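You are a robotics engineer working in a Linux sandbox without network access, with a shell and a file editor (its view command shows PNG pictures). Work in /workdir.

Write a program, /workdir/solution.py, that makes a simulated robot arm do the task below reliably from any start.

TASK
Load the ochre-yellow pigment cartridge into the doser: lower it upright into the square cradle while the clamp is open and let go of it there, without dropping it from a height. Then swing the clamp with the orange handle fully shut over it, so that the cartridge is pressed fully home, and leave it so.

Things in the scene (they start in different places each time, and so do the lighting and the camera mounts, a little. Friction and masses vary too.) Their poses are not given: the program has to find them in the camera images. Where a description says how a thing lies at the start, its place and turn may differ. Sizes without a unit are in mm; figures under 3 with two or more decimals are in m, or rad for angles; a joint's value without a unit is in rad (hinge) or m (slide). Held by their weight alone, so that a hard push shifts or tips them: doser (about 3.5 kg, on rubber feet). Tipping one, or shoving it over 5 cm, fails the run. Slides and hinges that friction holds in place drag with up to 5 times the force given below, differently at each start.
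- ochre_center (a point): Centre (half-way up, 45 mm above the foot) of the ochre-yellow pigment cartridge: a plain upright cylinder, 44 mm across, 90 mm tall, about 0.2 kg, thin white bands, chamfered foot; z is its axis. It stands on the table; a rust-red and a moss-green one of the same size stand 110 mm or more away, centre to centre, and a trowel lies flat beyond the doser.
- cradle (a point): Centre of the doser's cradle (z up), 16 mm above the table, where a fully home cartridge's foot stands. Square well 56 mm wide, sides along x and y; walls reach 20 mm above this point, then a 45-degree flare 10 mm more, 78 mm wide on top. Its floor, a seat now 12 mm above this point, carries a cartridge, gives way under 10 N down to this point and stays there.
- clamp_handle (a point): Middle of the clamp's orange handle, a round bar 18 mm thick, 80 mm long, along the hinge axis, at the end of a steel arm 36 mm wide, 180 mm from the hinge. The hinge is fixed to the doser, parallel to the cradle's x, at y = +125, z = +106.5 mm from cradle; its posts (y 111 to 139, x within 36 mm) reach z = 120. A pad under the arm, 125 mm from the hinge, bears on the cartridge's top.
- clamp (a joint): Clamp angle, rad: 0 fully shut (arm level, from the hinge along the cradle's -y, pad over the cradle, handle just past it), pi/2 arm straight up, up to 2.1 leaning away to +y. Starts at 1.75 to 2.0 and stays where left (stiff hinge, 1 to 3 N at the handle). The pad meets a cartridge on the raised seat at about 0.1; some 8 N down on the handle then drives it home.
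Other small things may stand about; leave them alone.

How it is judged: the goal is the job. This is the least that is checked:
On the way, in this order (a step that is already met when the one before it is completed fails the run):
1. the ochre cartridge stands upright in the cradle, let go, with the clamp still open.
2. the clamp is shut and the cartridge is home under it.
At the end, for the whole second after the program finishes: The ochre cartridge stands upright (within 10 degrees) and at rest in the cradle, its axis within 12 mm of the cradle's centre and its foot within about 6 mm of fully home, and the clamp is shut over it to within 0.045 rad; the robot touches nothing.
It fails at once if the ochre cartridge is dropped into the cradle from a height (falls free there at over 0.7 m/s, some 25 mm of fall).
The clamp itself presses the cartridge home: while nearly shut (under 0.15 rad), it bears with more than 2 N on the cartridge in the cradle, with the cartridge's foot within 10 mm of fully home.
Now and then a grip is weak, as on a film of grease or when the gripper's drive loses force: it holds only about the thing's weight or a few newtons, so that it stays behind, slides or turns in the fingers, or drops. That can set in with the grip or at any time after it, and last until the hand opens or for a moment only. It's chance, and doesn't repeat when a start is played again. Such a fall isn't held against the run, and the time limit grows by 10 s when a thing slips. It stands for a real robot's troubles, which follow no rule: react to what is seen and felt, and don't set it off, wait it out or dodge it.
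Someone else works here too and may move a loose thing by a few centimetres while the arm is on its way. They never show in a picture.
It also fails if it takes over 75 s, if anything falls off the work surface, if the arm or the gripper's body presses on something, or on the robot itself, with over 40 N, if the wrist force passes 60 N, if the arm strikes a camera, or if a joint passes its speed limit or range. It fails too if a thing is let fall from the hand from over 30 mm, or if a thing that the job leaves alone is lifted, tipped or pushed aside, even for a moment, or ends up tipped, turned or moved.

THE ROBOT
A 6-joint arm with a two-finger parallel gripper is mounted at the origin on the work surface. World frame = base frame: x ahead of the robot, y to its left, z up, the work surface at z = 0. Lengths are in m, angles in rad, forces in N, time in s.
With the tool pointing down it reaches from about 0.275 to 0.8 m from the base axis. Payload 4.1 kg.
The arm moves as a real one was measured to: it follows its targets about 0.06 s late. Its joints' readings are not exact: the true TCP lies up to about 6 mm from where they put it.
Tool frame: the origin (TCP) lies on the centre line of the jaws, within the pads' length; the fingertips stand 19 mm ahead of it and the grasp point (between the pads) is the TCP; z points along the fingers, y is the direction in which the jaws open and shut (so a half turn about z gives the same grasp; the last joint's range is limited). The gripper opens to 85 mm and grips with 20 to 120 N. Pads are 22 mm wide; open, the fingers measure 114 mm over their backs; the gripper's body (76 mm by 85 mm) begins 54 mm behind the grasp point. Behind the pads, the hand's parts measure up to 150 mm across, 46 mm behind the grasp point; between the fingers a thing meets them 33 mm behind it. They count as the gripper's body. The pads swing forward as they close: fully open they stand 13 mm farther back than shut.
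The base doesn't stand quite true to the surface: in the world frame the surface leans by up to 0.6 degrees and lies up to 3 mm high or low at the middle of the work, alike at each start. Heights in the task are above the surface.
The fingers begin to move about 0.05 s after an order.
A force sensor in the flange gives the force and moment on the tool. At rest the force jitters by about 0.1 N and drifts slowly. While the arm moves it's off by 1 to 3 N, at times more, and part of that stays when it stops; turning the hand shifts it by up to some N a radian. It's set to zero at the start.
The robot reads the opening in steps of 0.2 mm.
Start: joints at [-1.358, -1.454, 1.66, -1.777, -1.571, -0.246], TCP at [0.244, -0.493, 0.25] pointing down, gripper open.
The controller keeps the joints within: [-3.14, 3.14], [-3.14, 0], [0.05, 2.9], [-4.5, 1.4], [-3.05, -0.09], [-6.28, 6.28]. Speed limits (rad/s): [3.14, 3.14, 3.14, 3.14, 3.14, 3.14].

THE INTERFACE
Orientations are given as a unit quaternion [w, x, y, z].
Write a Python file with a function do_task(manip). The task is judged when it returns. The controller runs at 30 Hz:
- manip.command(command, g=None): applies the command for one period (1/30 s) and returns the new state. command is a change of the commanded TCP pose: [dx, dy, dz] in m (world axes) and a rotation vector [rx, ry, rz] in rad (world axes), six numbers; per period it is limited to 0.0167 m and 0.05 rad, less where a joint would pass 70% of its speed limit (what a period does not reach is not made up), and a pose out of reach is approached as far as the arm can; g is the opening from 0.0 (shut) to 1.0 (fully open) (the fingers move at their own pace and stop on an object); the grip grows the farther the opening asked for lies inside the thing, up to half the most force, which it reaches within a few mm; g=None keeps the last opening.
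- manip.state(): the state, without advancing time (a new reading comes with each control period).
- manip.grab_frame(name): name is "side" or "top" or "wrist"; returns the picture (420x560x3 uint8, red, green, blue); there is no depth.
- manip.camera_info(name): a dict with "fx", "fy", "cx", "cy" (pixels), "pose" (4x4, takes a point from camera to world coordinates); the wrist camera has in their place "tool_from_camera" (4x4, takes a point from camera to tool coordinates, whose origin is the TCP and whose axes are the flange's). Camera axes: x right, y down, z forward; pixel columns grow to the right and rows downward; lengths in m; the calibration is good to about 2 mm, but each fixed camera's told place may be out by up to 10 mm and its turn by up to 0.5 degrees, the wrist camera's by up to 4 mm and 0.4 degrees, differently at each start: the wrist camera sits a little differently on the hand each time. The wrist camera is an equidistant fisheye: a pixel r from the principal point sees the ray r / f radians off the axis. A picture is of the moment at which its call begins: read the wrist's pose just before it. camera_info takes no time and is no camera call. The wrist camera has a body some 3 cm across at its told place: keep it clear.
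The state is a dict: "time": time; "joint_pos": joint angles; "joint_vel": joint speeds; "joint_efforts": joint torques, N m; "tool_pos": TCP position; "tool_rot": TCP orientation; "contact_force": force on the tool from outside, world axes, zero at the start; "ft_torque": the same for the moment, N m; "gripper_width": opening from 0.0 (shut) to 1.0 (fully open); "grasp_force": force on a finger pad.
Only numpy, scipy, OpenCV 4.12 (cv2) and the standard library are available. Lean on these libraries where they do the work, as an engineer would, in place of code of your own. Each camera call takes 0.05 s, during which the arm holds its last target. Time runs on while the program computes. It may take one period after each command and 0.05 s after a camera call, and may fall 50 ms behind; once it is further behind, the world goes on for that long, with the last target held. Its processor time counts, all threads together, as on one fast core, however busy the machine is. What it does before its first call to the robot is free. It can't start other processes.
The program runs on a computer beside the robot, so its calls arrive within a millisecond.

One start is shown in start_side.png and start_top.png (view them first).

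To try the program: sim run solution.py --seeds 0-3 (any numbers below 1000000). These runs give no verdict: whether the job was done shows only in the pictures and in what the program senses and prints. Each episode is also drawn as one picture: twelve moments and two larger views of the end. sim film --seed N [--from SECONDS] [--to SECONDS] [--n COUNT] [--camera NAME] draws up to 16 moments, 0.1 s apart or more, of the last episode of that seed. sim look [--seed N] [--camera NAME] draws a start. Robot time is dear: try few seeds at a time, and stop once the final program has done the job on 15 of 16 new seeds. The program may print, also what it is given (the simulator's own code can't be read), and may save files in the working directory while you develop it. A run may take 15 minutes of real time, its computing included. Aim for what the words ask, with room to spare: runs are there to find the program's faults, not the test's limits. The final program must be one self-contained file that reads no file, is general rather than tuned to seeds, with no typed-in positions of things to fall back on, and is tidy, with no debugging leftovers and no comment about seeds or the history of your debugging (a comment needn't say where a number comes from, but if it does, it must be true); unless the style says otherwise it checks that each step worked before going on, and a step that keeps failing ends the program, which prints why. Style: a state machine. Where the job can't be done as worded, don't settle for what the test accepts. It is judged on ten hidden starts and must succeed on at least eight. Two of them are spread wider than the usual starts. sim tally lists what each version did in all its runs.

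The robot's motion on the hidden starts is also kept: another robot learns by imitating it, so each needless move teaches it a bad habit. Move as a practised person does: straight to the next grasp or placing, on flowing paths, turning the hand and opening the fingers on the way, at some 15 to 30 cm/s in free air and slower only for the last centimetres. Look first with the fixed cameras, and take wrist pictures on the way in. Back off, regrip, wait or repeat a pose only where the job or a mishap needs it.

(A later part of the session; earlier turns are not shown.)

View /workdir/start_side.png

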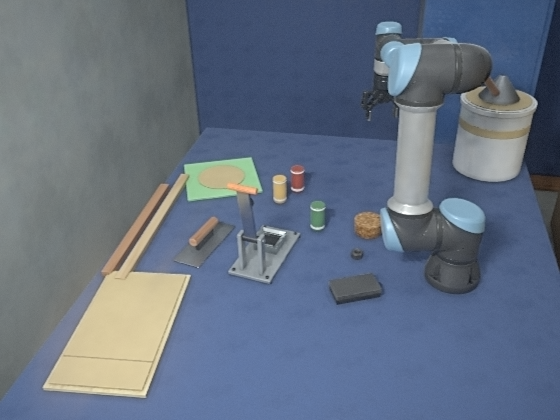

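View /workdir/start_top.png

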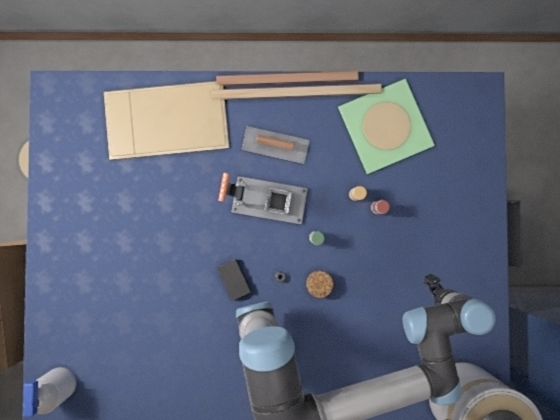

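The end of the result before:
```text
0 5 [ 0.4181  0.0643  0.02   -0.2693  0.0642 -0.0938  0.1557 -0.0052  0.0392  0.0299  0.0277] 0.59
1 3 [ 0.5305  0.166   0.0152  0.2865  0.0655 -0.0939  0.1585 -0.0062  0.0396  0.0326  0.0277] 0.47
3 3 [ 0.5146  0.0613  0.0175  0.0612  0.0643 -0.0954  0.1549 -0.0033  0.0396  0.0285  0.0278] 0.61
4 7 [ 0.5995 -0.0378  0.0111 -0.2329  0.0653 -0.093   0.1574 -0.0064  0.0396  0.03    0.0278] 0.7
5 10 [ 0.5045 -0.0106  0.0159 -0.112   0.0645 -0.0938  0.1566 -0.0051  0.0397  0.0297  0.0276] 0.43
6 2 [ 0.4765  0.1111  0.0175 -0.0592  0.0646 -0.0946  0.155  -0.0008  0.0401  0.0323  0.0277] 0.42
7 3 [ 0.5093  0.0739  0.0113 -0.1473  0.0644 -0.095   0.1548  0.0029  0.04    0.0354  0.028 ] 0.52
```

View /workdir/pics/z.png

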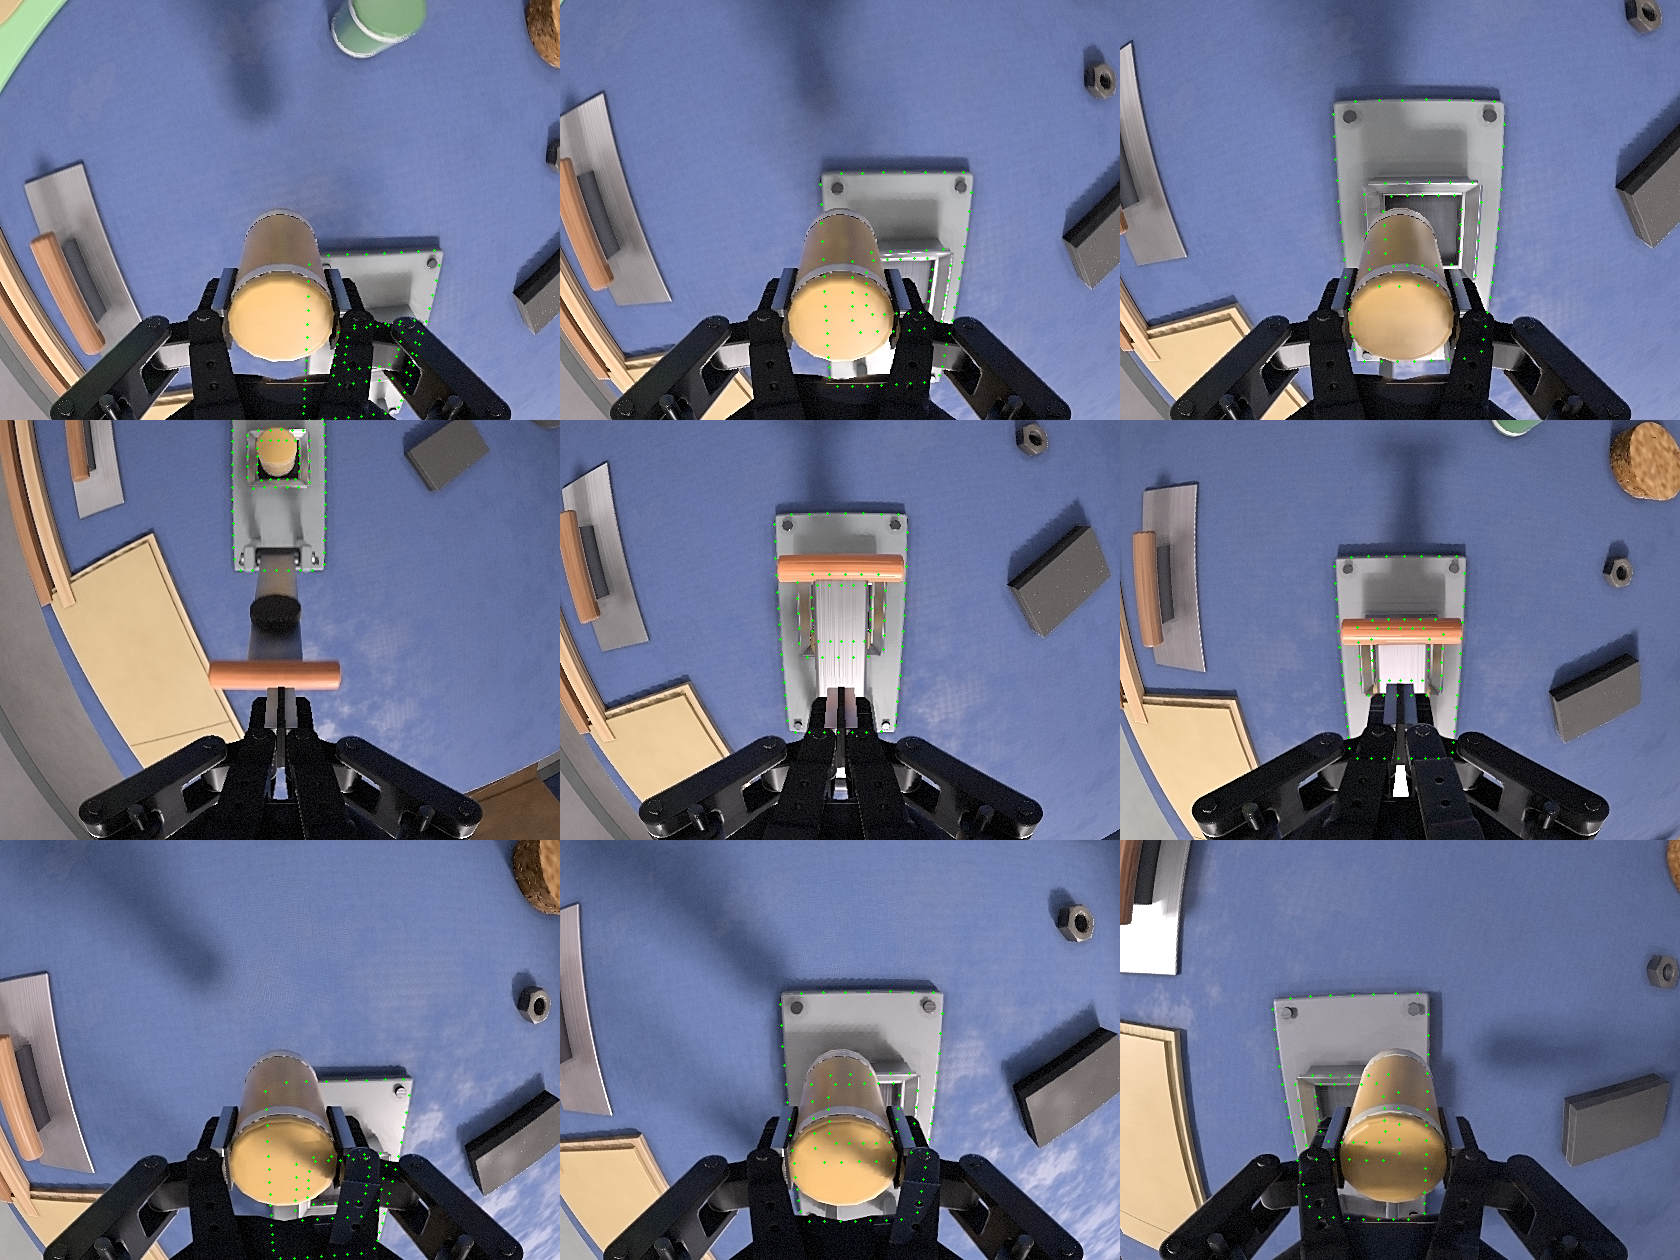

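```bash
cd /workdir; cat > solution.py <<'E'
"""Load the ochre cartridge into the doser's cradle and shut the clamp over it.

The top camera gives the layout, the wrist camera refines it on the way in, and
the force sensor tells when the cartridge is seated and when the clamp is shut.
The job is a state machine (class Job). Units are m, rad, N and s.
"""
from collections import Counter
from dataclasses import dataclass, replace

import cv2
import numpy as np
from scipy.spatial import KDTree
from scipy.spatial.transform import Rotation

UP = np.array([0.0, 0.0, 1.0])

# Robot.
PERIOD = 1 / 30
CAMERA_PERIODS = 1.5                  # how long a camera call takes
MAX_STEP, MAX_TURN = 0.0165, 0.049    # per period
MAX_OPENING = 0.085
TIP_AHEAD, PAD_HALF_WIDTH = 0.019, 0.011
WRIST_BEHIND = 0.26
REACH = (0.275, 0.8)
WORK_CENTRE, WORK_HALF = np.array([0.52, 0.0, 0.0]), 0.45    # the square that is searched
# The open hand as balls (x, y, z, radius) in the tool frame: fingers, body, wrist, camera.
HAND = np.array([(0, side * y, z, r) for side in (-1, 1)
                 for y, z, r in ((0.038, 0.004, 0.012), (0.042, -0.020, 0.015), (0.056, -0.048, 0.019))]
                + [(0, 0, -0.09, 0.045), (0, 0, -0.14, 0.045), (0, 0, -0.19, 0.05), (0, 0, -WRIST_BEHIND, 0.09),
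                   (0.085, 0, -0.125, 0.022)])

# Cartridge. Heights are above its foot.
RADIUS, HEIGHT = 0.022, 0.090
OUTLINE_RADIUS = 0.0223               # as it shows in pictures
FOOT_BAND, TOP_BAND = (0.008, 0.018), (0.078, 0.085)
FALLEN = 0.4                          # leaning more than this, it is not gripped as a standing one

# Doser, in the cradle's frame.
CRADLE_ABOVE_TABLE = 0.016
PLATE_X, PLATE_Y, PLATE_Z = (-0.0647, 0.0647), (-0.0945, 0.155), -0.003
SEAT_Z = 0.012
WELL_HALF, WELL_Z = 0.028, 0.020
RIM_HALF, RIM_Z = 0.040, 0.030
HINGE = np.array([0.0, 0.125, 0.1065])
LEVER, BAR_RADIUS, BAR_HALF = 0.180, 0.009, 0.040

# Hue range (OpenCV's 0..180, wrapping round) and least saturation.
COLOURS = {"ochre": (15, 32, 45), "orange": (2, 13, 50), "red": (170, 7, 55), "green": (45, 90, 25)}
DARK = 22                             # pixels darker than this are the hand, or masked

# Motion and handling.
FAST, CARRY, SWING, NEAR, TOUCH = 0.27, 0.22, 0.18, 0.15, 0.025
ACCELERATION, TURN_SPEED, STEERING_RATE = 0.8, 1.0, 14.0
APPROACH_OPENING, GRIP_OPENING = 0.072, 0.030
GRASP_DEPTH = 0.020                   # of the TCP below the cartridge's top
OVERTRAVEL = 0.008                    # how far past the expected contact a guarded move may go
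TOUCH_FORCE, PRESS_LIMIT = 3.5, 35.0
MAX_TRIES, TIME_LIMIT = 5, 70.0


# --------------------------------------------------------------------------- geometry

def norm(v):
    return np.linalg.norm(v, axis=-1)


def unit(v):
    return v / norm(v)[..., None]


def limited(v, most):
    return v * min(1.0, most / max(norm(v), 1e-12))


def level(v):
    """The horizontal part of a vector."""
    return v * [1.0, 1.0, 0.0]


def heading(angle):
    return np.array([np.cos(angle), np.sin(angle), 0.0])


def hand_pose(fingers, camera_side):
    """The tool's orientation, from the way its fingers point and the side its camera is on."""
    return Rotation.from_matrix(np.column_stack([camera_side, np.cross(fingers, camera_side), fingers]))


def turn_onto(vector, target):
    return Rotation.align_vectors([target], [vector])[0]


@dataclass
class Cartridge:
    top: np.ndarray
    axis: np.ndarray    # from foot to top

    @property
    def foot(self):
        return self.top - HEIGHT * self.axis

    @property
    def lean(self):
        return np.arccos(np.clip(self.axis[2], -1, 1))

    def surface(self):
        """Points on its side."""
        ring = turn_onto(UP, self.axis).apply([RADIUS * heading(a) for a in np.arange(12) * np.pi / 6])
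        return (np.linspace(self.foot, self.top, 7)[:, None] + ring).reshape(-1, 3)

    def from_tool(self, pos, rot):
        return Cartridge(pos + rot.apply(self.top), rot.apply(self.axis))

    def to_tool(self, pos, rot):
        return Cartridge(rot.inv().apply(self.top - pos), rot.inv().apply(self.axis))

    def moved(self, step):
        """Shifted by step[:3] and turned about its top by the small rotation vector step[3:]."""
        return Cartridge(self.top + step[:3], unit(self.axis + np.cross(step[3:], self.axis)))


@dataclass
class Doser:
    cradle: np.ndarray
    yaw: float
    clamp: float

    @property
    def front(self):
        """From the hinge towards the cradle."""
        return heading(self.yaw - np.pi / 2)

    @property
    def axes(self):
        return np.array([heading(self.yaw), -self.front, UP])

    def world(self, points):
        return self.cradle + np.asarray(points) @ self.axes

    def local(self, points):
        return (points - self.cradle) @ self.axes.T

    def surface(self):
        """Points on the plate, the cradle's rim, the posts and the clamp."""
        plate = [(x, y, PLATE_Z) for x in np.linspace(*PLATE_X, 9) for y in np.linspace(*PLATE_Y, 17)]
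        rim = rectangle_edges((-RIM_HALF, RIM_HALF), (-RIM_HALF, RIM_HALF), RIM_Z, 0.008)[:, 0]
        posts = [(x, y, z) for x in (-0.036, 0, 0.036) for y in (0.111, 0.139) for z in np.linspace(0, 0.12, 9)]
        clamp = [point + [x, 0, 0] for point in np.linspace(HINGE, handle_at(self.clamp), 12)
                 for x in np.linspace(-BAR_HALF, BAR_HALF, 5)]
        return self.world(np.concatenate([plate, rim, posts, clamp]))

    def holds(self, cartridge):
        """Whether the cartridge stands upright in the well."""
        foot = self.local(cartridge.foot)
        return cartridge.lean < 0.12 and abs(foot[:2]).max() < 0.011 and abs(foot[2] - SEAT_Z) < 0.014

    def moved(self, step):
        return Doser(self.cradle + step[:3], self.yaw + step[3], self.clamp + step[4])


def handle_at(angle):
    """The middle of the handle, in the cradle's frame."""
    return HINGE + LEVER * np.array([0.0, -np.cos(angle), np.sin(angle)])


def pushing_point(angle):
    """Where the TCP is, in the cradle's frame, while the shut fingers push the handle.

    The bar rolls down the side of the fingertips and round their edge until it
    is under them. Sliding the pads over it instead would rock the doser.
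    """
    rolled = BAR_RADIUS * (1.4 - angle)
    around = np.clip(rolled / BAR_RADIUS, 0, np.pi / 2)
    return handle_at(angle) + [0, PAD_HALF_WIDTH + BAR_RADIUS * np.cos(around),
                               TIP_AHEAD + BAR_RADIUS * np.sin(around) + min(rolled, 0)]


# --------------------------------------------------------------------------- vision

class View:
    """A picture and the camera that took it."""

    def __init__(self, image, info, tool_pos, tool_rot):
        self.image, self.info = image, info
        self.tool_pos, self.tool_rot = tool_pos, tool_rot
        self.on_wrist = "tool_from_camera" in info
        pose = np.asarray(info["tool_from_camera" if self.on_wrist else "pose"])
        self.axes, self.eye = pose[:3, :3], pose[:3, 3]
        if self.on_wrist:
            self.axes, self.eye = tool_rot.as_matrix() @ self.axes, tool_pos + tool_rot.apply(self.eye)

    def project(self, points):
        p = (points - self.eye) @ self.axes
        if self.on_wrist:
            r = np.hypot(p[..., 0], p[..., 1]) + 1e-9
            scale = np.arctan2(r, p[..., 2]) / r
        else:
            scale = 1 / p[..., 2]
        return p[..., :2] * scale[..., None] * [self.info["fx"], self.info["fy"]] + [self.info["cx"], self.info["cy"]]

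    def sample(self, pixels):
        return cv2.remap(self.image, pixels.astype(np.float32), None, cv2.INTER_LINEAR)

    def plan(self, centre, half, cell, yaw=0.0):
        """The picture mapped onto a level square grid about centre, and that grid's points."""
        ticks = cell * np.arange(-round(half / cell), round(half / cell) + 1)
        grid = centre + ticks[None, :, None] * heading(yaw) + ticks[:, None, None] * heading(yaw + np.pi / 2)
        return self.sample(self.project(grid)), grid

    def without_hand(self, cartridge=None):
        """This wrist view with the rows that show the hand, and a cartridge, blacked out."""
        image = self.image.copy()
        tip = self.project(self.tool_pos + self.tool_rot.apply([PAD_HALF_WIDTH, 0, TIP_AHEAD]))
        image[int(tip[1]):] = 0
        if cartridge:
            cv2.fillConvexPoly(image, cv2.convexHull(self.project(cartridge.surface()).astype(np.int32)), (0, 0, 0))
        return View(image, self.info, self.tool_pos, self.tool_rot)


def colour_mask(image, name):
    low, high, saturation = COLOURS[name]
    h, s, v = cv2.split(cv2.cvtColor(image, cv2.COLOR_RGB2HSV))
    return (((h.astype(int) - low) % 180 <= (high - low) % 180) & (s >= saturation) & (v >= 60)).astype(np.float32)


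def warmth(image):
    """High on ochre and orange, zero on white and steel, low on blue."""
    red, blue = image[..., 0].astype(np.float32), image[..., 2].astype(np.float32)
    return 2 * (red - blue) / (red + blue + 30)


def lightness(image):
    """Log of the red channel, in which the doser stands out from the blue table."""
    return np.log(image[..., 0].astype(np.float32) + 30)


def find_edges(view, edges, feature, reach):
    """Search reach pixels to either side of each edge for the steepest fall of the feature.

    Returns the edges' pixels and normals, how far off the fall is, how deep it
    is, and whether the edge is in plain sight.
    """
    ends = view.project(edges)
    at, along = ends[:, 0], unit(ends[:, 1] - ends[:, 0])
    right = np.column_stack([-along[:, 1], along[:, 0]])
    offsets = np.arange(-reach - 1, reach + 1.01, 0.5)
    strips = np.array([view.sample((at + side * along)[:, None] + offsets[:, None] * right[:, None])
                       for side in (-1, 0, 1)])
    profile = feature(strips).mean(axis=0)
    fall = profile[:, :-4] - profile[:, 4:]
    depth = fall.max(axis=1)
    near_peak = abs(np.arange(fall.shape[1]) - fall.argmax(axis=1)[:, None]) <= 3
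    mass = np.maximum(fall - 0.6 * depth[:, None], 0) * near_peak + 1e-9
    return at, right, mass @ offsets[2:-2] / mass.sum(axis=1), depth, strips.max(axis=3).min(axis=(0, 2)) > DARK


def fit_edges(view, thing, edges_of, feature, spread, reaches=(6, 3, 2)):
    """Move a thing until its edges lie on those in the picture (robust Gauss-Newton).

    edges_of(thing) gives short segments (n, 2, 3) with the higher feature value
    on their left. spread says how far each parameter of thing.moved() may be
    out, reaches how many pixels are searched in each round. Returns the fitted
    thing and, for each edge, whether it was found and whether it is in sight.
    """
    spread, identity = np.asarray(spread, float), np.eye(len(spread))
    total = np.zeros(len(spread))
    for reach in reaches:
        at, right, gap, depth, in_sight = find_edges(view, edges_of(thing.moved(total * spread)), feature, reach)
        clear = in_sight & (depth > 0.08)
        slopes = np.zeros((len(at), len(spread)))
        for i in np.flatnonzero(spread):
            nudged = edges_of(thing.moved((total + 1e-3 * identity[i]) * spread))
            slopes[:, i] = np.sum((view.project(nudged[:, 0]) - at) * right, axis=1) / 1e-3
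        step = np.zeros(len(spread))
        for tolerance in (reach, reach / 2, 1.0, 0.7):
            weight = 0.3 * clear * np.minimum(depth / 0.25, 1) / (1 + ((gap - slopes @ step) / tolerance) ** 2)
            weighted = slopes.T * weight
            step = np.linalg.solve(weighted @ slopes + identity, weighted @ gap - total)
        total += step
    return thing.moved(total * spread), clear & (abs(gap - slopes @ step) < 1.5), in_sight


def line_edges(start, end, count):
    points = np.linspace(start, end, count + 2)[1:-1]
    return np.stack([points, points + 1e-3 * (end - start)], axis=1)


def rectangle_edges(xs, ys, z, spacing):
    corners = np.array([[xs[0], ys[0], z], [xs[1], ys[0], z], [xs[1], ys[1], z], [xs[0], ys[1], z]])
    return np.concatenate([line_edges(a, b, round(norm(b - a) / spacing))
                           for a, b in zip(corners, np.roll(corners, -1, axis=0))])


# The plate and the rim are lighter than what surrounds them, the well is darker.
DOSER_EDGES = np.concatenate([
    rectangle_edges(PLATE_X, PLATE_Y, PLATE_Z, 0.009),
    rectangle_edges((-RIM_HALF, RIM_HALF), (-RIM_HALF, RIM_HALF), RIM_Z, 0.008),
    rectangle_edges((WELL_HALF, -WELL_HALF), (-WELL_HALF, WELL_HALF), WELL_Z, 0.006)])


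def handle_edges(doser, eye):
    """The outline of the handle, as seen from eye."""
    middle, along = doser.world(handle_at(doser.clamp)), heading(doser.yaw)
    across = unit(np.cross(eye - middle, along))
    corners = [middle + a * BAR_HALF * along + b * BAR_RADIUS * across for a, b in ((-1, -1), (1, -1), (1, 1), (-1, 1))]
    return np.concatenate([line_edges(corners[i - 1], corners[i], 12 if i % 2 else 6) for i in range(4)])


def cartridge_edges(cartridge, eye, lid_in_view, side_on):
    """Where the cartridge's ochre ends, as seen from eye."""
    axis, to_eye = cartridge.axis, eye - cartridge.top
    near = unit(to_eye - (to_eye @ axis) * axis)
    side = np.cross(axis, near)

    def point(angle, height):
        angle = np.asarray(angle)[..., None]
        return cartridge.foot + height * axis + OUTLINE_RADIUS * (np.cos(angle) * near + np.sin(angle) * side)

    def arc(height, start, end, count):
        angles = np.linspace(start, end, count)
        return point(np.column_stack([angles, angles + 1e-3 * (end - start)]), height)

    limb = np.arccos(min(RADIUS / (to_eye @ near), 0.9))
    edges = [arc(HEIGHT - 0.001, 1.5, 2 * np.pi - 1.5, 24) if lid_in_view else arc(HEIGHT, 1.0, -1.0, 12),
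             arc(TOP_BAND[1], -1.1, 1.1, 16), arc(FOOT_BAND[1], -1.0, 1.0, 10),
             line_edges(point(limb, FOOT_BAND[1]), point(limb, TOP_BAND[0]), 6),
             line_edges(point(-limb, TOP_BAND[0]), point(-limb, FOOT_BAND[1]), 6)]
    if side_on:
        edges += [arc(TOP_BAND[0], 1.0, -1.0, 10), arc(FOOT_BAND[0], 1.0, -1.0, 10)]
    return np.concatenate(edges)


def fit_cartridge(view, guess, shift, tilt, reaches):
    """The cartridge fitted from a guess that may be shift and tilt out, and the share of its edges found."""
    facing = unit(view.eye - guess.top) @ guess.axis
    seen, found, _ = fit_edges(view, guess, lambda c: cartridge_edges(c, view.eye, facing > 0, abs(facing) < 0.7),
                               warmth, [shift] * 3 + [tilt] * 3, reaches)
    return seen, found.mean()


def best_match(mask, grid, inside, outside):
    """Where a mask best fills one shape and leaves another empty, and how well (0 to 1)."""
    _, score, _, (col, row) = cv2.minMaxLoc(cv2.filter2D(mask, -1, inside / inside.sum() - outside / outside.sum()))
    return score, grid[row, col]


def find_lid(view, colour, centre, half, cell=0.003):
    """The best match for the top of a standing cartridge in a level square about centre, or None."""
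    image, grid = view.plan(centre, half + 1.4 * RADIUS, cell)
    ticks = cell * np.arange(-int(1.4 * RADIUS / cell), int(1.4 * RADIUS / cell) + 1)
    r = np.hypot(*np.meshgrid(ticks, ticks)) / RADIUS
    score, lid = best_match(colour_mask(image, colour), grid, r < 0.92, (r > 1.05) & (r < 1.4))
    return lid if score > 0.55 else None


def find_lying(view, centre, half, cell=0.003):
    """The best match for a cartridge with its axis in a level square about centre, either way round."""
    image, grid = view.plan(centre, half + HEIGHT / 2, cell)
    mask = colour_mask(image, "ochre")
    ticks = cell * np.arange(-20, 21)
    offsets = np.stack(np.meshgrid(ticks, ticks, [0.0]), axis=-1)[:, :, 0]
    matches = []
    for yaw in np.linspace(0, np.pi, 18, endpoint=False):
        along, across = abs(offsets @ heading(yaw)), abs(offsets @ heading(yaw + np.pi / 2))
        body = (along < 0.029) & (across < RADIUS - 0.002)
        around = (along < 0.04) & (across < RADIUS + 0.012) & ((along > 0.031) | (across > RADIUS + 0.001))
        matches.append((*best_match(mask, grid, body, around), heading(yaw)))
    score, middle, axis = max(matches, key=lambda match: match[0])
    to_top = HEIGHT - (FOOT_BAND[1] + TOP_BAND[0]) / 2
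    return [Cartridge(middle + to_top * way, way) for way in (axis, -axis)] if score > 0.3 else []


def find_cartridge(view, centre, half):
    """The ochre cartridge, standing or lying on the table, the plate or the cradle, or None."""
    guesses = []
    for floor in (0.0, CRADLE_ABOVE_TABLE + SEAT_Z / 2):
        lid = find_lid(view, "ochre", level(centre) + (floor + HEIGHT) * UP, half)
        guesses += [] if lid is None else [Cartridge(lid, UP)]
    for floor in (0.005, CRADLE_ABOVE_TABLE + WELL_Z):
        guesses += find_lying(view, level(centre) + (floor + RADIUS) * UP, half)
    reaches = (8, 5, 3, 2) if view.on_wrist else (2, 2)
    seen, share = max((fit_cartridge(view, guess, 0.01, 0.15, reaches) for guess in guesses),
                      key=lambda fit: fit[1], default=(None, 0))
    return seen if share > 0.5 else None


def track_cartridge(view, expected):
    """The cartridge near where it is expected, or None. A standing one may have been moved."""
    if expected.lean < FALLEN:
        lid = find_lid(view, "ochre", expected.top, 0.07, 0.002)
        if lid is None:
            return None
        seen, share = fit_cartridge(view, replace(expected, top=lid), 0.004, 0.02, (4, 2))
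    else:
        seen, share = fit_cartridge(view, expected, 0.005, 0.05, (8, 4, 2))
    return seen if share > 0.45 else None


def track_held(view, held):
    """The cartridge in the fingers (tool frame), which may have slid or turned, or None."""
    guess = held.from_tool(view.tool_pos, view.tool_rot)
    if unit(view.eye - guess.top) @ guess.axis > 0.6:
        lid = find_lid(view, "ochre", guess.top, 0.03, 0.002)
        if lid is not None:
            slide = np.linalg.lstsq(np.column_stack([guess.axis, view.eye - lid]), lid - guess.top, rcond=None)[0][0]
            guess = replace(guess, top=guess.top + slide * guess.axis)
    seen, share = fit_cartridge(view, guess, 0.004, 0.05, (10, 4, 2))
    return seen.to_tool(view.tool_pos, view.tool_rot) if share > 0.4 else None


def match_doser(view, doser, half=0.039, cell=0.003):
    """How well the doser's edges match (0 to 1) where they match best within half, and the doser put there."""
    count, full = round(half / cell), 0.15
    score = np.zeros((2 * count + 1,) * 2, np.float32)
    for z in (PLATE_Z, RIM_Z, WELL_Z):
        edges = DOSER_EDGES[DOSER_EDGES[:, 0, 2] == z]
        image, _ = view.plan(doser.world([0, 0, z]), abs(edges[..., :2]).max() + half + 2 * cell, cell, doser.yaw)
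        slope = np.clip(np.gradient(lightness(image)), -full, full) * (cv2.erode(image.max(axis=2), None) > DARK)
        cells = np.rint(edges[:, 0, :2] / cell).astype(int) + len(image) // 2 - count
        for (col, row), (dx, dy, _) in zip(cells, unit(edges[:, 1] - edges[:, 0])):
            window = slope[:, row:row + len(score), col:col + len(score)]
            score += dx * window[0] - dy * window[1]
    _, best, _, (col, row) = cv2.minMaxLoc(score)
    shift = cell * np.array([col - count, row - count, 0])
    return best / len(DOSER_EDGES) / full, replace(doser, cradle=doser.world(shift))


def track_doser(view, expected):
    """The doser near where it is expected, or None unless its plate's front and both sides show."""
    seen, found, in_sight = fit_edges(view, match_doser(view, expected)[1], lambda d: d.world(DOSER_EDGES), lightness,
                                      [0.005, 0.005, 0.003, 0.04, 0])
    x, y, _ = DOSER_EDGES[found, 0].T
    shown = min(np.isclose(*pair).sum() for pair in ((y, PLATE_Y[0]), (x, PLATE_X[0]), (x, PLATE_X[1])))
    return seen if shown >= 4 and found.sum() > 0.6 * in_sight.sum() else None


def track_clamp(view, doser):
    """The doser with its clamp's angle measured, near the one expected, or None."""
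    angles = doser.clamp + np.arange(-0.35, 0.35, 0.01)
    bars = doser.world([handle_at(a) + np.outer(np.linspace(-0.03, 0.03, 13), [1, 0, 0]) for a in angles])
    cover = colour_mask(view.sample(view.project(bars)), "orange").mean(axis=1)
    if cover.max() < 0.6:
        return None
    seen, found, _ = fit_edges(view, replace(doser, clamp=np.average(angles, weights=cover ** 4)),
                               lambda d: handle_edges(d, view.eye), warmth, [0.002, 0.002, 0.0005, 0.01, 0.1])
    return seen if found.mean() > 0.4 else None


def find_doser(view, cell=0.003):
    """The doser with its clamp open, or None. Each orange bar is tried as its handle, either way round."""
    typical = 1.87
    image, grid = view.plan(WORK_CENTRE + (CRADLE_ABOVE_TABLE + handle_at(typical)[2]) * UP, WORK_HALF, cell)
    mask = cv2.morphologyEx(colour_mask(image, "orange").astype(np.uint8), cv2.MORPH_CLOSE, None)
    matches = []
    for outline in cv2.findContours(mask, cv2.RETR_EXTERNAL, cv2.CHAIN_APPROX_NONE)[0]:
        (col, row), sides, _ = cv2.minAreaRect(outline)
        if 0.05 < max(sides) * cell < 0.11 and 0.005 < min(sides) * cell < 0.035:
            dx, dy = cv2.fitLine(outline, cv2.DIST_L2, 0, 0.01, 0.01).ravel()[:2]
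            for yaw in np.arctan2(dy, dx) + np.array([0, np.pi]):
                guess = Doser(grid[round(row), round(col)], yaw, typical)
                matches.append(match_doser(view, replace(guess, cradle=guess.world(-handle_at(typical)))))
    score, doser = max(matches, key=lambda match: match[0], default=(0, None))
    if score < 0.35:
        return None
    doser, _, _ = fit_edges(view, doser, lambda d: d.world(DOSER_EDGES), lightness, [0.005, 0.005, 0, 0.06, 0], (3, 2))
    return track_clamp(view, doser) or doser


# --------------------------------------------------------------------------- motion

class Arm:
    """The robot, with the pose last asked of it."""

    def __init__(self, manip):
        self.manip = manip
        self.state = manip.state()
        self.pos, self.rot = self.tool_pos, self.tool_rot
        self.wanted_opening = MAX_OPENING

    @property
    def time(self):
        return self.state["time"]

    @property
    def tool_pos(self):
        return np.array(self.state["tool_pos"])

    @property
    def tool_rot(self):
        return Rotation.from_quat(self.state["tool_rot"], scalar_first=True)

    @property
    def force(self):
        return np.array(self.state["contact_force"])

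    @property
    def opening(self):
        return self.state["gripper_width"] * MAX_OPENING

    @property
    def grip_force(self):
        return self.state["grasp_force"]

    @property
    def empty(self):
        return self.opening < 2 * RADIUS - 0.008

    def step(self, pos=None, rot=None):
        """One control period towards a pose; what is not given is held."""
        move = np.zeros(3) if pos is None else limited(pos - self.pos, MAX_STEP)
        turn = np.zeros(3) if rot is None else limited((rot * self.rot.inv()).as_rotvec(), MAX_TURN)
        self.state = self.manip.command([*move, *turn], self.wanted_opening / MAX_OPENING)
        self.pos, self.rot = self.pos + move, Rotation.from_rotvec(turn) * self.rot

    def hold(self, seconds, until=lambda: False):
        """Stand still; returns whether the condition came true in time."""
        for _ in range(round(seconds / PERIOD)):
            self.step()
            if until():
                return True
        return False

    def ease_off(self):
        """Take back what was commanded beyond a contact."""
        self.step(self.tool_pos)

    def look(self, camera):
        self.state = self.manip.state()
        return View(self.manip.grab_frame(camera), self.manip.camera_info(camera), self.tool_pos, self.tool_rot)


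def rounded_path(start, legs):
    """Points about a millimetre apart along the legs, with the speed allowed at each.

    A leg is (point, speed, rounding); rounding is how far from the point the
    path may bend into the next leg.
    """
    points, speeds = [start], [legs[0][1]]

    def curve(via, end, first_speed, last_speed):
        begin = points[-1]
        length = norm(via - begin) + norm(end - via)
        if length > 1e-5:
            u = np.linspace(0, 1, int(length / 0.001) + 3)[1:, None]
            points.extend((1 - u) ** 2 * begin + 2 * u * (1 - u) * via + u ** 2 * end)
            speeds.extend(first_speed + (last_speed - first_speed) * u[:, 0])

    for (corner, speed, rounding), (following, next_speed, next_rounding) in zip(legs, [*legs[1:], legs[-1]]):
        entry = corner + limited(points[-1] - corner, rounding)
        curve((points[-1] + entry) / 2, entry, speed, speed)
        room = norm(following - corner) * rounding / (rounding + next_rounding + 1e-9)
        curve(corner, corner + limited(following - corner, min(rounding, room)), speed, next_speed)
    return np.array(points), np.array(speeds)


class Motion:
    """A flowing move along legs, which can be steered and paused under way.

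    The hand turns to rot on the way, but not within the distances `straight`
    of the start and the end. Pictures are due at the distances `looks` from the end.
    """

    def __init__(self, arm, legs, rot=None, straight=(0.0, 0.0), looks=()):
        self.arm, self.looks = arm, sorted(looks)
        self.points, speeds = rounded_path(arm.pos, legs)
        steps = np.diff(self.points, axis=0)
        lengths = norm(steps)
        self.arc = np.append(0, np.cumsum(lengths))
        self.length = self.arc[-1]

        self.start_rot = arm.rot
        self.turn = np.zeros(3) if rot is None else (rot * arm.rot.inv()).as_rotvec()
        first, last = np.array(straight) * min(1.0, 0.7 * self.length / (sum(straight) + 1e-9))
        u = np.clip((self.arc - first) / (self.length - first - last), 0, 1)
        self.turned = u * u * (3 - 2 * u)

        # Speed is capped by the legs, the bends and the turning, then by acceleration both ways.
        bend = np.pad(norm(np.diff(unit(steps), axis=0)) / lengths[1:], 1)
        turn_rate = norm(self.turn) * np.gradient(self.turned, self.arc)
        squared = np.min([speeds ** 2, ACCELERATION / (bend + 1e-9), (TURN_SPEED / (turn_rate + 1e-9)) ** 2], axis=0)
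        squared[[0, -1]] = 0
        gain = 2 * ACCELERATION * self.arc
        squared = np.minimum.accumulate(squared - gain) + gain
        squared = np.minimum.accumulate((squared + gain)[::-1])[::-1] - gain
        speeds = np.sqrt(np.maximum(squared, 1e-8))
        self.times = np.append(0, np.cumsum(2 * lengths / (speeds[:-1] + speeds[1:])))

        self.time, self.owed = 0.0, 0.0
        self.pace, self.paused = 1.0, False
        self.shift, self.shift_rate, self.wanted_shift = np.zeros((3, 3))

    @property
    def remaining(self):
        return self.length - np.interp(self.time, self.times, self.arc)

    @property
    def off_course(self):
        return norm(self.wanted_shift - self.shift)

    @property
    def done(self):
        return self.time >= self.times[-1] and self.off_course < 0.001

    def aim(self, end):
        """Steer the rest of the path so that it ends at another point."""
        self.wanted_shift = end - self.points[-1]

    def advance(self):
        """Go on by one period. Returns a wrist view if one was due, else None.

        The arm holds its target during a camera call, so the steps before and
        after it are made longer to keep the hand going.
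        """
        due = bool(self.looks) and self.remaining < self.looks[-1]
        lead = CAMERA_PERIODS / 2 if due else 0.0
        dt, self.owed = (1 + self.owed + lead) * PERIOD, lead
        self.pace += 0.4 * ((not self.paused) - self.pace)
        self.time += self.pace * dt
        pull = STEERING_RATE ** 2 * (self.wanted_shift - self.shift)
        self.shift_rate = (self.shift_rate + pull * dt) / (1 + STEERING_RATE * dt) ** 2
        self.shift = self.shift + self.shift_rate * dt
        *pos, turned = (np.interp(self.time, self.times, values) for values in (*self.points.T, self.turned))
        self.arm.step(pos + self.shift, Rotation.from_rotvec(turned * self.turn) * self.start_rot)
        if not due:
            return None
        self.looks = [mark for mark in self.looks if mark < self.remaining]
        return self.arm.look("wrist")

    def run(self):
        while not self.done:
            self.advance()

    def stop(self):
        self.paused, self.looks, self.wanted_shift = True, [], self.shift
        while self.pace > 0.1:
            self.advance()


# --------------------------------------------------------------------------- the job

class Failure(Exception):
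    """The job cannot go on; the message says why."""


class Job:
    """The state machine. Each state is a method that returns the next one.

    survey > reach > grasp > carry > seat > release > go_behind > swing > press > withdraw

    A cartridge that slips is put_down and gripped anew. One that is lost is
    sought by find_again, and one that lies where it cannot be stood up is moved
    to a free place by lay_aside.
    """

    def __init__(self, manip):
        self.arm = Arm(manip)
        self.doser = None
        self.cartridge = None       # the ochre one, as last seen
        self.held = None            # the same in the tool frame, while it is in the fingers
        self.others = {}            # the other cartridges' tops, by colour
        self.free_place = None      # where the ochre one first stood
        self.motion = None          # carried on from one state into the next
        self.free_force = None      # the force reading before the present contact
        self.shut_felt = False
        self.trouble = "no reason was noted"

    def run(self):
        state, tries = self.survey, Counter()
        try:
            while state:
                tries[state] += 1
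                if tries[state] > MAX_TRIES:
                    raise Failure(f"'{state.__name__}' keeps failing: {self.trouble}")
                if self.arm.time > TIME_LIMIT:
                    raise Failure(f"out of time before '{state.__name__}': {self.trouble}")
                state = state()
            print("Done: the cartridge is home and the clamp is shut.")
        except Failure as failure:
            print(f"Gave up: {failure}.")

    def mishap(self, trouble, state):
        self.trouble = trouble
        print(f"{self.arm.time:.1f} s: {trouble}; next: {state.__name__}.")
        return state

    # ----- planning

    def obstacles(self):
        return KDTree(np.concatenate([self.doser.surface()] + [Cartridge(t, UP).surface() for t in self.others.values()]))

    def clearance(self, obstacles, pos, rot):
        """The least gap between the obstacles and the hand, with what it holds."""
        balls = HAND if self.held is None else np.vstack([HAND, np.pad(self.held.surface(), ((0, 0), (0, 1)))])
        return np.min(obstacles.query(pos + rot.apply(balls[:, :3]), distance_upper_bound=0.15)[0] - balls[:, 3])

    def crossing_height(self, end, rot, lowest):
        """The lowest height at which the hand can cross to above end while it turns to rot."""
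        arm, obstacles = self.arm, self.obstacles()
        turn = (rot * arm.rot.inv()).as_rotvec()
        height = lowest
        for u in np.linspace(0, 1, 14):
            pos, turned = level(arm.pos + u * (end - arm.pos)), Rotation.from_rotvec(u * turn) * arm.rot
            while self.clearance(obstacles, pos + height * UP, turned) < 0.024:
                height += 0.008
        return height

    def legs_over(self, end, rot, lowest, speed):
        """Legs that lead to above end, rising first as far as is needed."""
        start, height = self.arm.pos, self.crossing_height(end, rot, lowest)
        rise = [(level(start) + height * UP, speed, 0.06)] if start[2] < height - 0.005 else []
        return rise + [(level(end) + height * UP, speed, 0.07)]

    def hand_down(self):
        return hand_pose(-UP, self.doser.front)

    def righting_grasp(self, cartridge):
        """A grasp by the top end that leaves half the turn to upright for the hand's other side."""
        flat, half = unit(level(cartridge.axis)), cartridge.lean / 2
        rot = hand_pose(-np.cos(half) * UP - np.sin(half) * flat, np.sin(half) * UP - np.cos(half) * flat)
        return rot, 0.006 * UP - GRASP_DEPTH * cartridge.axis

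    def room_to_right(self, cartridge):
        """The gap that a righting grasp leaves, negative if it collides or is out of reach."""
        rot, offset = self.righting_grasp(cartridge)
        pos, back, obstacles = cartridge.top + offset, -rot.apply(UP), self.obstacles()
        wrist = norm(level(pos + (WRIST_BEHIND + 0.04) * back))
        gaps = [np.min(obstacles.query(pos + d * back + rot.apply(HAND[:, :3]))[0] - HAND[:, 3]) for d in (0, 0.04, 0.08)]
        return min(*gaps, wrist - REACH[0] - 0.04, REACH[1] - 0.04 - wrist)

    def choose_grasp(self):
        """The hand's orientation, and its offset from the cartridge's top."""
        cartridge = self.cartridge
        if cartridge.lean < FALLEN:
            return turn_onto(UP, cartridge.axis) * self.hand_down(), -GRASP_DEPTH * cartridge.axis
        if self.room_to_right(cartridge) > 0.006:
            return self.righting_grasp(cartridge)
        flat = unit(level(cartridge.axis))
        return hand_pose(-UP, np.copysign(1, flat @ self.doser.front) * flat), 0.007 * UP - HEIGHT / 2 * cartridge.axis

    def seated_pos(self, rot):
        """Where the TCP is when the held cartridge stands on the seat."""
        return self.doser.world([0, 0, SEAT_Z]) - rot.apply(self.held.foot)

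    def table_pos(self):
        """Where the TCP is when the held cartridge rests on the table, straight below."""
        return level(self.arm.pos) - self.arm.rot.apply(self.held.surface())[:, 2].min() * UP

    # ----- looking

    def see_surroundings(self, view, cartridge):
        """Refine the doser's and the other cartridges' places from a wrist view."""
        view = view.without_hand(cartridge)
        if norm(level(view.eye - self.doser.cradle)) < 0.28:
            self.doser = track_doser(view, self.doser) or self.doser
        for colour, top in self.others.items():
            lid = find_lid(view, colour, top, 0.025)
            self.others[colour] = top if lid is None else lid

    def see_at_rest(self):
        """The cartridge in the wrist camera, once it has stopped moving, or None."""
        before = None
        for _ in range(12):
            view = self.arm.look("wrist")
            seen = find_cartridge(view, self.cartridge.top, 0.22)
            if seen is None and before is None:
                return None
            if seen and before and norm(seen.top - before.top) < 0.003:
                self.see_surroundings(view, seen)
                return seen
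            before = seen
            self.arm.hold(0.1)
        return None

    # ----- states: loading the cartridge

    def survey(self):
        view = self.arm.look("top")
        self.doser = find_doser(view)
        if self.doser is None:
            return self.mishap("the top camera does not show the doser", self.survey)
        tops = {colour: find_lid(view, colour, WORK_CENTRE + HEIGHT * UP, WORK_HALF) for colour in ("ochre", "red", "green")}
        top = tops.pop("ochre")
        if top is None:
            return self.mishap("the top camera does not show the ochre cartridge", self.survey)
        self.cartridge, self.free_place = Cartridge(top, UP), level(top)
        self.others = {colour: top for colour, top in tops.items() if top is not None}
        return self.reach

    def reach(self):
        """Bring the fingers round the cartridge, following it with the wrist camera."""
        arm = self.arm
        rot, offset = self.choose_grasp()
        back, end = -rot.apply(UP), self.cartridge.top + offset
        legs = [(end, NEAR if self.cartridge.lean < FALLEN else 0.06, 0)]
        if norm(np.cross(arm.pos - end, back)) > 0.02 or (rot * arm.rot.inv()).magnitude() > 0.3:
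            above = end + 0.12 * back
            legs = self.legs_over(above, rot, above[2], FAST) + legs
            if legs[-2][0][2] > above[2] + 0.01:
                legs.insert(-1, (above, FAST, 0.03))
        arm.wanted_opening = APPROACH_OPENING
        motion = Motion(arm, legs, rot, (0.0 if arm.pos[2] > 0.13 else 0.05, 0.11), looks=(0.18, 0.12, 0.07, 0.04))
        in_sight, self.free_force = True, arm.force
        while not motion.done:
            view = motion.advance()
            if view:
                seen = track_cartridge(view, self.cartridge)
                if seen:
                    self.cartridge = seen
                    motion.aim(seen.top + offset)
                elif not in_sight and motion.remaining < 0.07:
                    motion.stop()
                    return self.mishap("the cartridge is not where it was seen", self.find_again)
                in_sight = seen is not None
                self.see_surroundings(view, self.cartridge)
            motion.paused = motion.remaining < 0.07 and motion.off_course > 0.008
            if (arm.force - self.free_force) @ back > 12 and motion.remaining < 0.1:
                arm.ease_off()
                if motion.remaining < 0.012:
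                    break
                Motion(arm, [(arm.pos + 0.04 * back, NEAR, 0)]).run()
                return self.mishap("the fingers met something on the way in", self.find_again)
        return self.grasp

    def grasp(self):
        arm = self.arm
        arm.wanted_opening = GRIP_OPENING
        firm = arm.hold(0.7, until=lambda: arm.grip_force > 40 or arm.empty)
        if arm.empty or not firm or arm.opening > 2 * RADIUS + 0.006:
            return self.mishap("the fingers have no firm hold of the cartridge", self.find_again)
        self.held = self.cartridge.to_tool(arm.tool_pos, arm.tool_rot)
        return self.carry if self.held.axis @ -UP > 0.55 else self.lay_aside

    def carry(self):
        """Bring the cartridge, upright, to the cradle's mouth, watching the grip."""
        arm, gripped, start = self.arm, self.held, self.arm.pos
        rot = turn_onto(self.hand_down().apply(self.held.axis), UP) * self.hand_down()
        seated = self.seated_pos(rot)
        mouth = seated + (RIM_Z - SEAT_Z) * UP
        legs = self.legs_over(seated, rot, mouth[2] + 0.03, CARRY)
        legs += [(mouth, NEAR, 0), (seated + 0.006 * UP, 0.07, 0), (seated - OVERTRAVEL * UP, TOUCH, 0)]
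        motion = self.motion = Motion(arm, legs, rot, (0.09 if self.cartridge.lean > FALLEN else 0.03, 0.1))
        motion.looks = list(np.linspace(0.058, motion.length - 0.012, max(2, round(motion.length / 0.065))))
        to_mouth = RIM_Z - SEAT_Z + OVERTRAVEL
        while motion.remaining > to_mouth + 0.004:
            view = motion.advance()
            if view:
                self.held = track_held(view, self.held) or self.held
                self.cartridge = self.held.from_tool(view.tool_pos, view.tool_rot)
                self.see_surroundings(view, self.cartridge)
                motion.aim(self.seated_pos(rot) - OVERTRAVEL * UP)
            motion.paused = motion.remaining < to_mouth + 0.02 and motion.off_course > 0.004
            if arm.empty:
                motion.stop()
                return self.mishap("the cartridge dropped out of the fingers", self.find_again)
            if norm(self.held.foot - gripped.foot) > 0.008 or arm.grip_force < 15:
                at_start = norm(level(arm.pos - start)) < 0.01 and gripped.from_tool(start, motion.start_rot).foot[2] < 0.01
                if at_start or self.cartridge.lean < 0.3 and self.clearance(self.obstacles(), self.table_pos(), arm.rot) > 0.03:
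                    motion.stop()
                    return self.mishap("the cartridge is slipping", self.put_down)
        return self.seat

    def seat(self):
        """Lower the cartridge until the seat carries it, giving way sideways if it meets the flare."""
        arm, motion = self.arm, self.motion
        self.free_force, deadline = arm.force, arm.time + 3.0
        seat_height = motion.points[-1, 2] + motion.wanted_shift[2] + OVERTRAVEL
        while not motion.done and not arm.empty:
            motion.advance()
            push = arm.force - self.free_force
            motion.paused = push[2] > TOUCH_FORCE + 1
            if push[2] > TOUCH_FORCE and arm.tool_pos[2] < seat_height + 0.006:
                break
            if motion.paused or norm(level(push)) > 6:
                motion.wanted_shift = motion.shift + limited(0.0006 * level(push), 0.004)
            if arm.time > deadline or norm(push) > PRESS_LIMIT:
                arm.ease_off()
                return self.mishap("the cartridge does not go into the cradle", self.carry)
        arm.ease_off()
        return self.release

    def release(self):
        arm = self.arm
        arm.wanted_opening = APPROACH_OPENING
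        if not arm.hold(1.0, until=lambda: arm.opening > 2 * RADIUS + 0.006):
            return self.mishap("the fingers do not open", self.release)
        self.held, self.cartridge = None, Cartridge(self.doser.world([0, 0, SEAT_Z + HEIGHT]), UP)
        return self.go_behind

    # ----- states: shutting the clamp

    def behind_handle(self):
        """The doser to push by, and the point behind its handle where the push starts.

        The camera's idea of its height and the table's nominal one are about
        equally sure, so their mean is taken.
        """
        x, y, z = self.doser.cradle
        doser = replace(self.doser, cradle=np.array([x, y, (z + CRADLE_ABOVE_TABLE) / 2]))
        return doser, doser.world(pushing_point(doser.clamp + 0.07))

    def go_behind(self):
        """Rise, check the cartridge, and bring the shut fingers over the handle and down behind it."""
        arm = self.arm
        end, handle = self.behind_handle()[1], self.doser.world(handle_at(self.doser.clamp))
        over = handle[2] + 0.06
        clear = level(arm.pos) + max(arm.pos[2], self.cartridge.top[2] + 0.07) * UP + 0.001 * UP
        legs = [(clear, FAST, 0.05), (level(handle + 0.06 * self.doser.front) + over * UP, FAST, 0.05),
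                (level(end - 0.008 * self.doser.front) + over * UP, FAST, 0.03), (end, NEAR, 0)]
        motion = Motion(arm, legs, self.hand_down(), (0.05, 0.12))
        motion.looks = [0.075, 0.1, motion.length - 0.11]
        loaded, clamp_seen = False, False
        while not motion.done:
            view = motion.advance()
            if view and not loaded:
                self.see_surroundings(view, self.cartridge)
                seen = track_cartridge(view, self.cartridge)
                loaded = seen is not None and self.doser.holds(seen)
                if not loaded:
                    motion.stop()
                    return self.mishap("the cartridge does not stand in the cradle", self.find_again)
                arm.wanted_opening = 0.0
            elif view:
                seen = track_clamp(view, self.doser)
                self.doser, clamp_seen = seen or self.doser, clamp_seen or seen is not None
                if not clamp_seen and not motion.looks:
                    motion.stop()
                    raise Failure("the clamp's handle is not where it should be")
            if view:
                motion.aim(self.behind_handle()[1])
        return self.swing

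    def swing(self):
        """Push the handle round until the clamp's pad is about to meet the cartridge."""
        arm = self.arm
        doser, start = self.behind_handle()
        shut = doser.world(pushing_point(0))
        legs = [(start, NEAR, 0.003), (doser.world(pushing_point(doser.clamp)), 0.07, 0.003)]
        legs += [(doser.world(pushing_point(a)), SWING, 0.004) for a in np.arange(doser.clamp - 0.04, 0.12, -0.04)]
        legs += [(shut + 0.007 * UP, 0.04, 0), (shut - 0.012 * UP, TOUCH, 0)]
        motion = self.motion = Motion(arm, legs)
        self.free_force, give = arm.force, 0.0
        while motion.remaining > 0.036:
            motion.advance()
            push = arm.force - self.free_force
            if norm(push) > PRESS_LIMIT:
                return self.withdraw
            # Give way along the clamp's arm, so as not to drag at the hinge.
            outward = unit(arm.pos - doser.world(HINGE + [0, PAD_HALF_WIDTH, TIP_AHEAD]))
            radial = push @ outward
            give = np.clip(give + 0.0008 * PERIOD * (radial - np.clip(radial, -1, 3)), -0.008, 0.003)
            motion.wanted_shift = give * outward
        return self.press

    def press(self):
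        """Drive the cartridge home: the force is steady while the seat gives, and leaps at the clamp's stop."""
        arm, motion = self.arm, self.motion
        shut_height = self.behind_handle()[0].world(pushing_point(0))[2]
        steady = PRESS_LIMIT
        while not motion.done:
            motion.advance()
            push, height = arm.force - self.free_force, arm.tool_pos[2] - shut_height
            if height > 0.007:
                steady = push[2]
            if push[2] > steady + 7 or norm(push) > PRESS_LIMIT:
                self.shut_felt = height <= 0.007
                break
        return self.withdraw

    def withdraw(self):
        """Lift the fingers off the handle and see that the clamp stays shut."""
        arm = self.arm
        angle = np.arctan2(*(self.doser.local(arm.tool_pos) - pushing_point(0) + [0, -LEVER, 0])[[2, 1]] * [1, -1])
        arm.ease_off()
        Motion(arm, [(arm.pos + 0.05 * UP, FAST, 0)]).run()
        view = arm.look("wrist")
        self.doser = track_doser(view.without_hand(), self.doser) or self.doser
        seen = track_clamp(view, replace(self.doser, clamp=angle))
        if self.shut_felt and (seen is None or seen.clamp < 0.1):
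            return None
        if seen is None or seen.clamp > 0.25:
            raise Failure("the clamp did not follow the fingers to its stop")
        self.doser, self.shut_felt = replace(seen, clamp=max(seen.clamp, 0.1)), False
        return self.mishap("the clamp is not fully shut", self.swing)

    # ----- states: mishaps

    def put_down(self):
        """Set the cartridge on the table below, so as to grip it anew."""
        arm = self.arm
        self.held = track_held(arm.look("wrist"), self.held) or self.held
        down = self.table_pos()
        if arm.pos[2] > down[2] + 0.004:
            legs = [(down + min(0.012, arm.pos[2] - down[2]) * UP, NEAR, 0), (down - OVERTRAVEL * UP, TOUCH, 0)]
            motion = Motion(arm, legs, looks=np.arange(0.03, arm.pos[2] - down[2], 0.025))
            self.free_force = arm.force
            while not motion.done and not arm.empty and (arm.force - self.free_force)[2] < 2 * TOUCH_FORCE:
                view = motion.advance()
                if view:
                    self.held = track_held(view, self.held) or self.held
                    motion.aim(self.table_pos() - OVERTRAVEL * UP)
            arm.ease_off()
        self.cartridge = self.held.from_tool(arm.tool_pos, arm.tool_rot)
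        return self.find_again

    def lay_aside(self):
        """Move a lying cartridge to where it first stood, turned so that there is room to right it."""
        arm = self.arm

        def merit(turn):
            axis = unit(level(turn.apply(self.cartridge.axis)))
            laid = Cartridge(self.free_place + RADIUS * UP + HEIGHT / 2 * axis, axis)
            return min(self.room_to_right(laid), 0.025) + 0.005 * (axis @ -self.doser.front)

        rot = max((Rotation.from_rotvec(a * UP) for a in np.arange(12) * np.pi / 6), key=merit) * arm.rot
        legs = self.legs_over(self.free_place, rot, arm.pos[2] + 0.05, CARRY)
        motion = Motion(arm, legs + [(self.free_place + 0.055 * UP, NEAR, 0)], rot, (0.05, 0.03))
        while not motion.done:
            motion.advance()
            if arm.empty:
                motion.stop()
                return self.mishap("the cartridge dropped out of the fingers", self.find_again)
        return self.put_down

    def find_again(self):
        """Open the hand and find the cartridge: from here, else from higher up with the fixed cameras' help."""
        arm = self.arm
        self.held, arm.wanted_opening = None, APPROACH_OPENING
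        arm.hold(0.6, until=lambda: arm.opening > APPROACH_OPENING - 0.01)
        seen = self.see_at_rest()
        for height in (0.22, 0.36):
            if seen:
                break
            for camera in ("top", "side"):
                seen = seen or find_cartridge(arm.look(camera), WORK_CENTRE, WORK_HALF)
            self.cartridge = seen or self.cartridge
            vantage = level(self.cartridge.top) - 0.03 * self.doser.front
            vantage = unit(vantage) * np.clip(norm(vantage), REACH[0] + 0.05, REACH[1] - 0.08)
            Motion(arm, self.legs_over(vantage, self.hand_down(), height, FAST), self.hand_down(), (0.06, 0)).run()
            arm.hold(0.1)
            seen = self.see_at_rest()
        if seen is None:
            raise Failure(f"{self.trouble}, and it cannot be found")
        if not REACH[0] < norm(level(seen.top)) < REACH[1]:
            raise Failure(f"{self.trouble}, and it is out of reach")
        self.cartridge = seen
        return self.go_behind if self.doser.holds(seen) else self.reach


def do_task(manip):
    Job(manip).run()
E
cat >> dev/log.py <<'E'
def show(x):
    if isinstance(x,sol.Doser): return 'D%s y%.3f c%.3f'%(x.cradle.round(4),x.yaw,x.clamp)
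    if isinstance(x,sol.Cartridge): return 'C%s %s'%(x.top.round(4),x.axis.round(2))
    return str(x)
np.set_printoptions(suppress=True)
VERBOSE=True
def wrapf(n):
    f=getattr(sol,n)
    def g(*a,**k):
        r=f(*a,**k)
        if VERBOSE: print('    ',n,show(r))
        return r
    setattr(sol,n,g)
for n in ('track_doser','track_clamp','track_held','track_cartridge','find_cartridge'): wrapf(n)
def wraps(n):
    f=getattr(sol.Job,n)
    def g(self):
        x=''
        if n=='release' and self.held: x='dz %s F %s'%((self.arm.tool_pos-self.seated_pos(self.arm.rot)).round(4),(self.arm.force-self.free_force).round(1))
        if n=='withdraw': x='dz %.4f felt %s give %s'%(self.arm.tool_pos[2]-self.behind_handle()[0].world(sol.pushing_point(0))[2],self.shut_felt,self.motion.shift.round(4))
        print(' %.2f %s %s'%(self.arm.time,n,x));return f(self)
    g.__name__=n;setattr(sol.Job,n,g)
for n in 'survey reach grasp carry seat release go_behind swing press withdraw put_down lay_aside find_again'.split(): wraps(n)
E
dev/run.sh 2-2; dev/run.sh 6-6
```

```text
seed 2: ran (12.35 s, 0.07 s of it while the program computed)
  peaks (forces smoothed over 0.04 s; joint_speed as a share of its limit): {'wrist_N': 23.06, 'joint_speed': 0.35}; upsets: ['ochre was moved 19 mm at 1.9 s']
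  printed:
    key 43491332
     0.00 survey 
         track_clamp D[0.5275 0.0959 0.016 ] y-0.248 c1.887
     0.00 reach 
         track_cartridge C[ 0.5841 -0.1547  0.0903] [-0.   -0.01  1.  ]
         track_cartridge C[ 0.6008 -0.1647  0.0906] [0.01 0.   1.  ]
         track_cartridge C[ 0.6013 -0.1655  0.0902] [0.01 0.01 1.  ]
         track_cartridge C[ 0.6012 -0.1656  0.09  ] [0.01 0.01 1.  ]
     2.85 grasp 
     3.12 carry 
         track_held C[-0.0002  0.001  -0.0194] [ 0.01  0.   -1.  ]
         track_held C[-0.0001  0.0011 -0.0195] [ 0.01  0.   -1.  ]
         track_held C[-0.0004  0.001  -0.0191] [ 0. -0. -1.]
         track_doser None
         track_held C[-0.001   0.0009 -0.0155] [ 0.04 -0.   -1.  ]
         track_doser None
         track_held C[-0.0015  0.0007 -0.0151] [ 0.05 -0.01 -1.  ]
         track_doser None
         track_held C[-0.0014  0.0008 -0.0152] [ 0.04 -0.01 -1.  ]
         track_doser D[0.5143 0.1017 0.0144] y-0.230 c1.887
     5.05 seat 
     5.48 release dz [ 0.0001 -0.      0.0019] F [-1.2  0.8  7.1]
     5.62 go_behind 
         track_doser D[0.5145 0.1013 0.0147] y-0.228 c1.887
         track_cartridge C[0.5135 0.1025 0.1181] [-0. -0.  1.]
         track_clamp D[0.5145 0.1014 0.0147] y-0.231 c1.895
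         track_clamp D[0.5145 0.1014 0.0147] y-0.232 c1.885
     7.67 swing 
     9.70 press 
     10.47 withdraw dz -0.0022 felt True give [-0.0001 -0.0004  0.0001]
         track_doser D[0.5139 0.1001 0.0139] y-0.232 c1.885
         track_clamp D[0.5144 0.0989 0.0139] y-0.231 c0.043
    Done: the cartridge is home and the clamp is shut.
seed 2 drawn, picture: /workdir/pics/film_25_2.png
1 run
seed 6: ran (12.48 s, 0.07 s of it while the program computed)
  peaks (forces smoothed over 0.04 s; joint_speed as a share of its limit): {'wrist_N': 25.17, 'joint_speed': 0.31}
  printed:
    key 45739640
     0.00 survey 
         track_clamp D[0.4756 0.1012 0.016 ] y-0.071 c1.794
     0.00 reach 
         track_cartridge C[ 0.5915 -0.1987  0.0923] [ 0. -0.  1.]
         track_cartridge C[ 0.5915 -0.2009  0.0944] [0.01 0.01 1.  ]
         track_cartridge C[ 0.5918 -0.2011  0.0938] [0.   0.02 1.  ]
         track_cartridge C[ 0.592  -0.201   0.0933] [0.   0.02 1.  ]
     2.72 grasp 
     2.98 carry 
         track_held C[-0.0004  0.0019 -0.0183] [-0.02  0.01 -1.  ]
         track_held C[-0.0008  0.002  -0.0178] [-0.01  0.01 -1.  ]
         track_held C[-0.0008  0.002  -0.0177] [-0.    0.01 -1.  ]
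         track_held C[-0.0009  0.0021 -0.0175] [-0.01  0.01 -1.  ]
         track_doser None
         track_held C[-0.0014  0.002  -0.0167] [-0.    0.02 -1.  ]
         track_doser None
         track_held C[-0.0014  0.002  -0.0168] [-0.    0.02 -1.  ]
         track_doser D[0.4754 0.1104 0.0175] y-0.057 c1.794
     5.12 seat 
     5.62 release dz [0.0001 0.     0.0003] F [-1.7  0.6  7.9]
     5.75 go_behind 
         track_doser D[0.4761 0.1111 0.0183] y-0.055 c1.794
         track_cartridge C[0.4751 0.1099 0.1219] [-0. -0.  1.]
         track_clamp D[0.4767 0.1113 0.0184] y-0.057 c1.780
         track_clamp D[0.477  0.1116 0.0185] y-0.058 c1.774
     7.80 swing 
     9.73 press 
     10.60 withdraw dz -0.0041 felt True give [-0.     -0.0003  0.0001]
         track_doser D[0.4749 0.1105 0.0178] y-0.052 c1.774
         track_clamp D[0.4756 0.1091 0.0178] y-0.052 c0.042
    Done: the cartridge is home and the clamp is shut.
seed 6 drawn, picture: /workdir/pics/film_26_6.png
1 run
```

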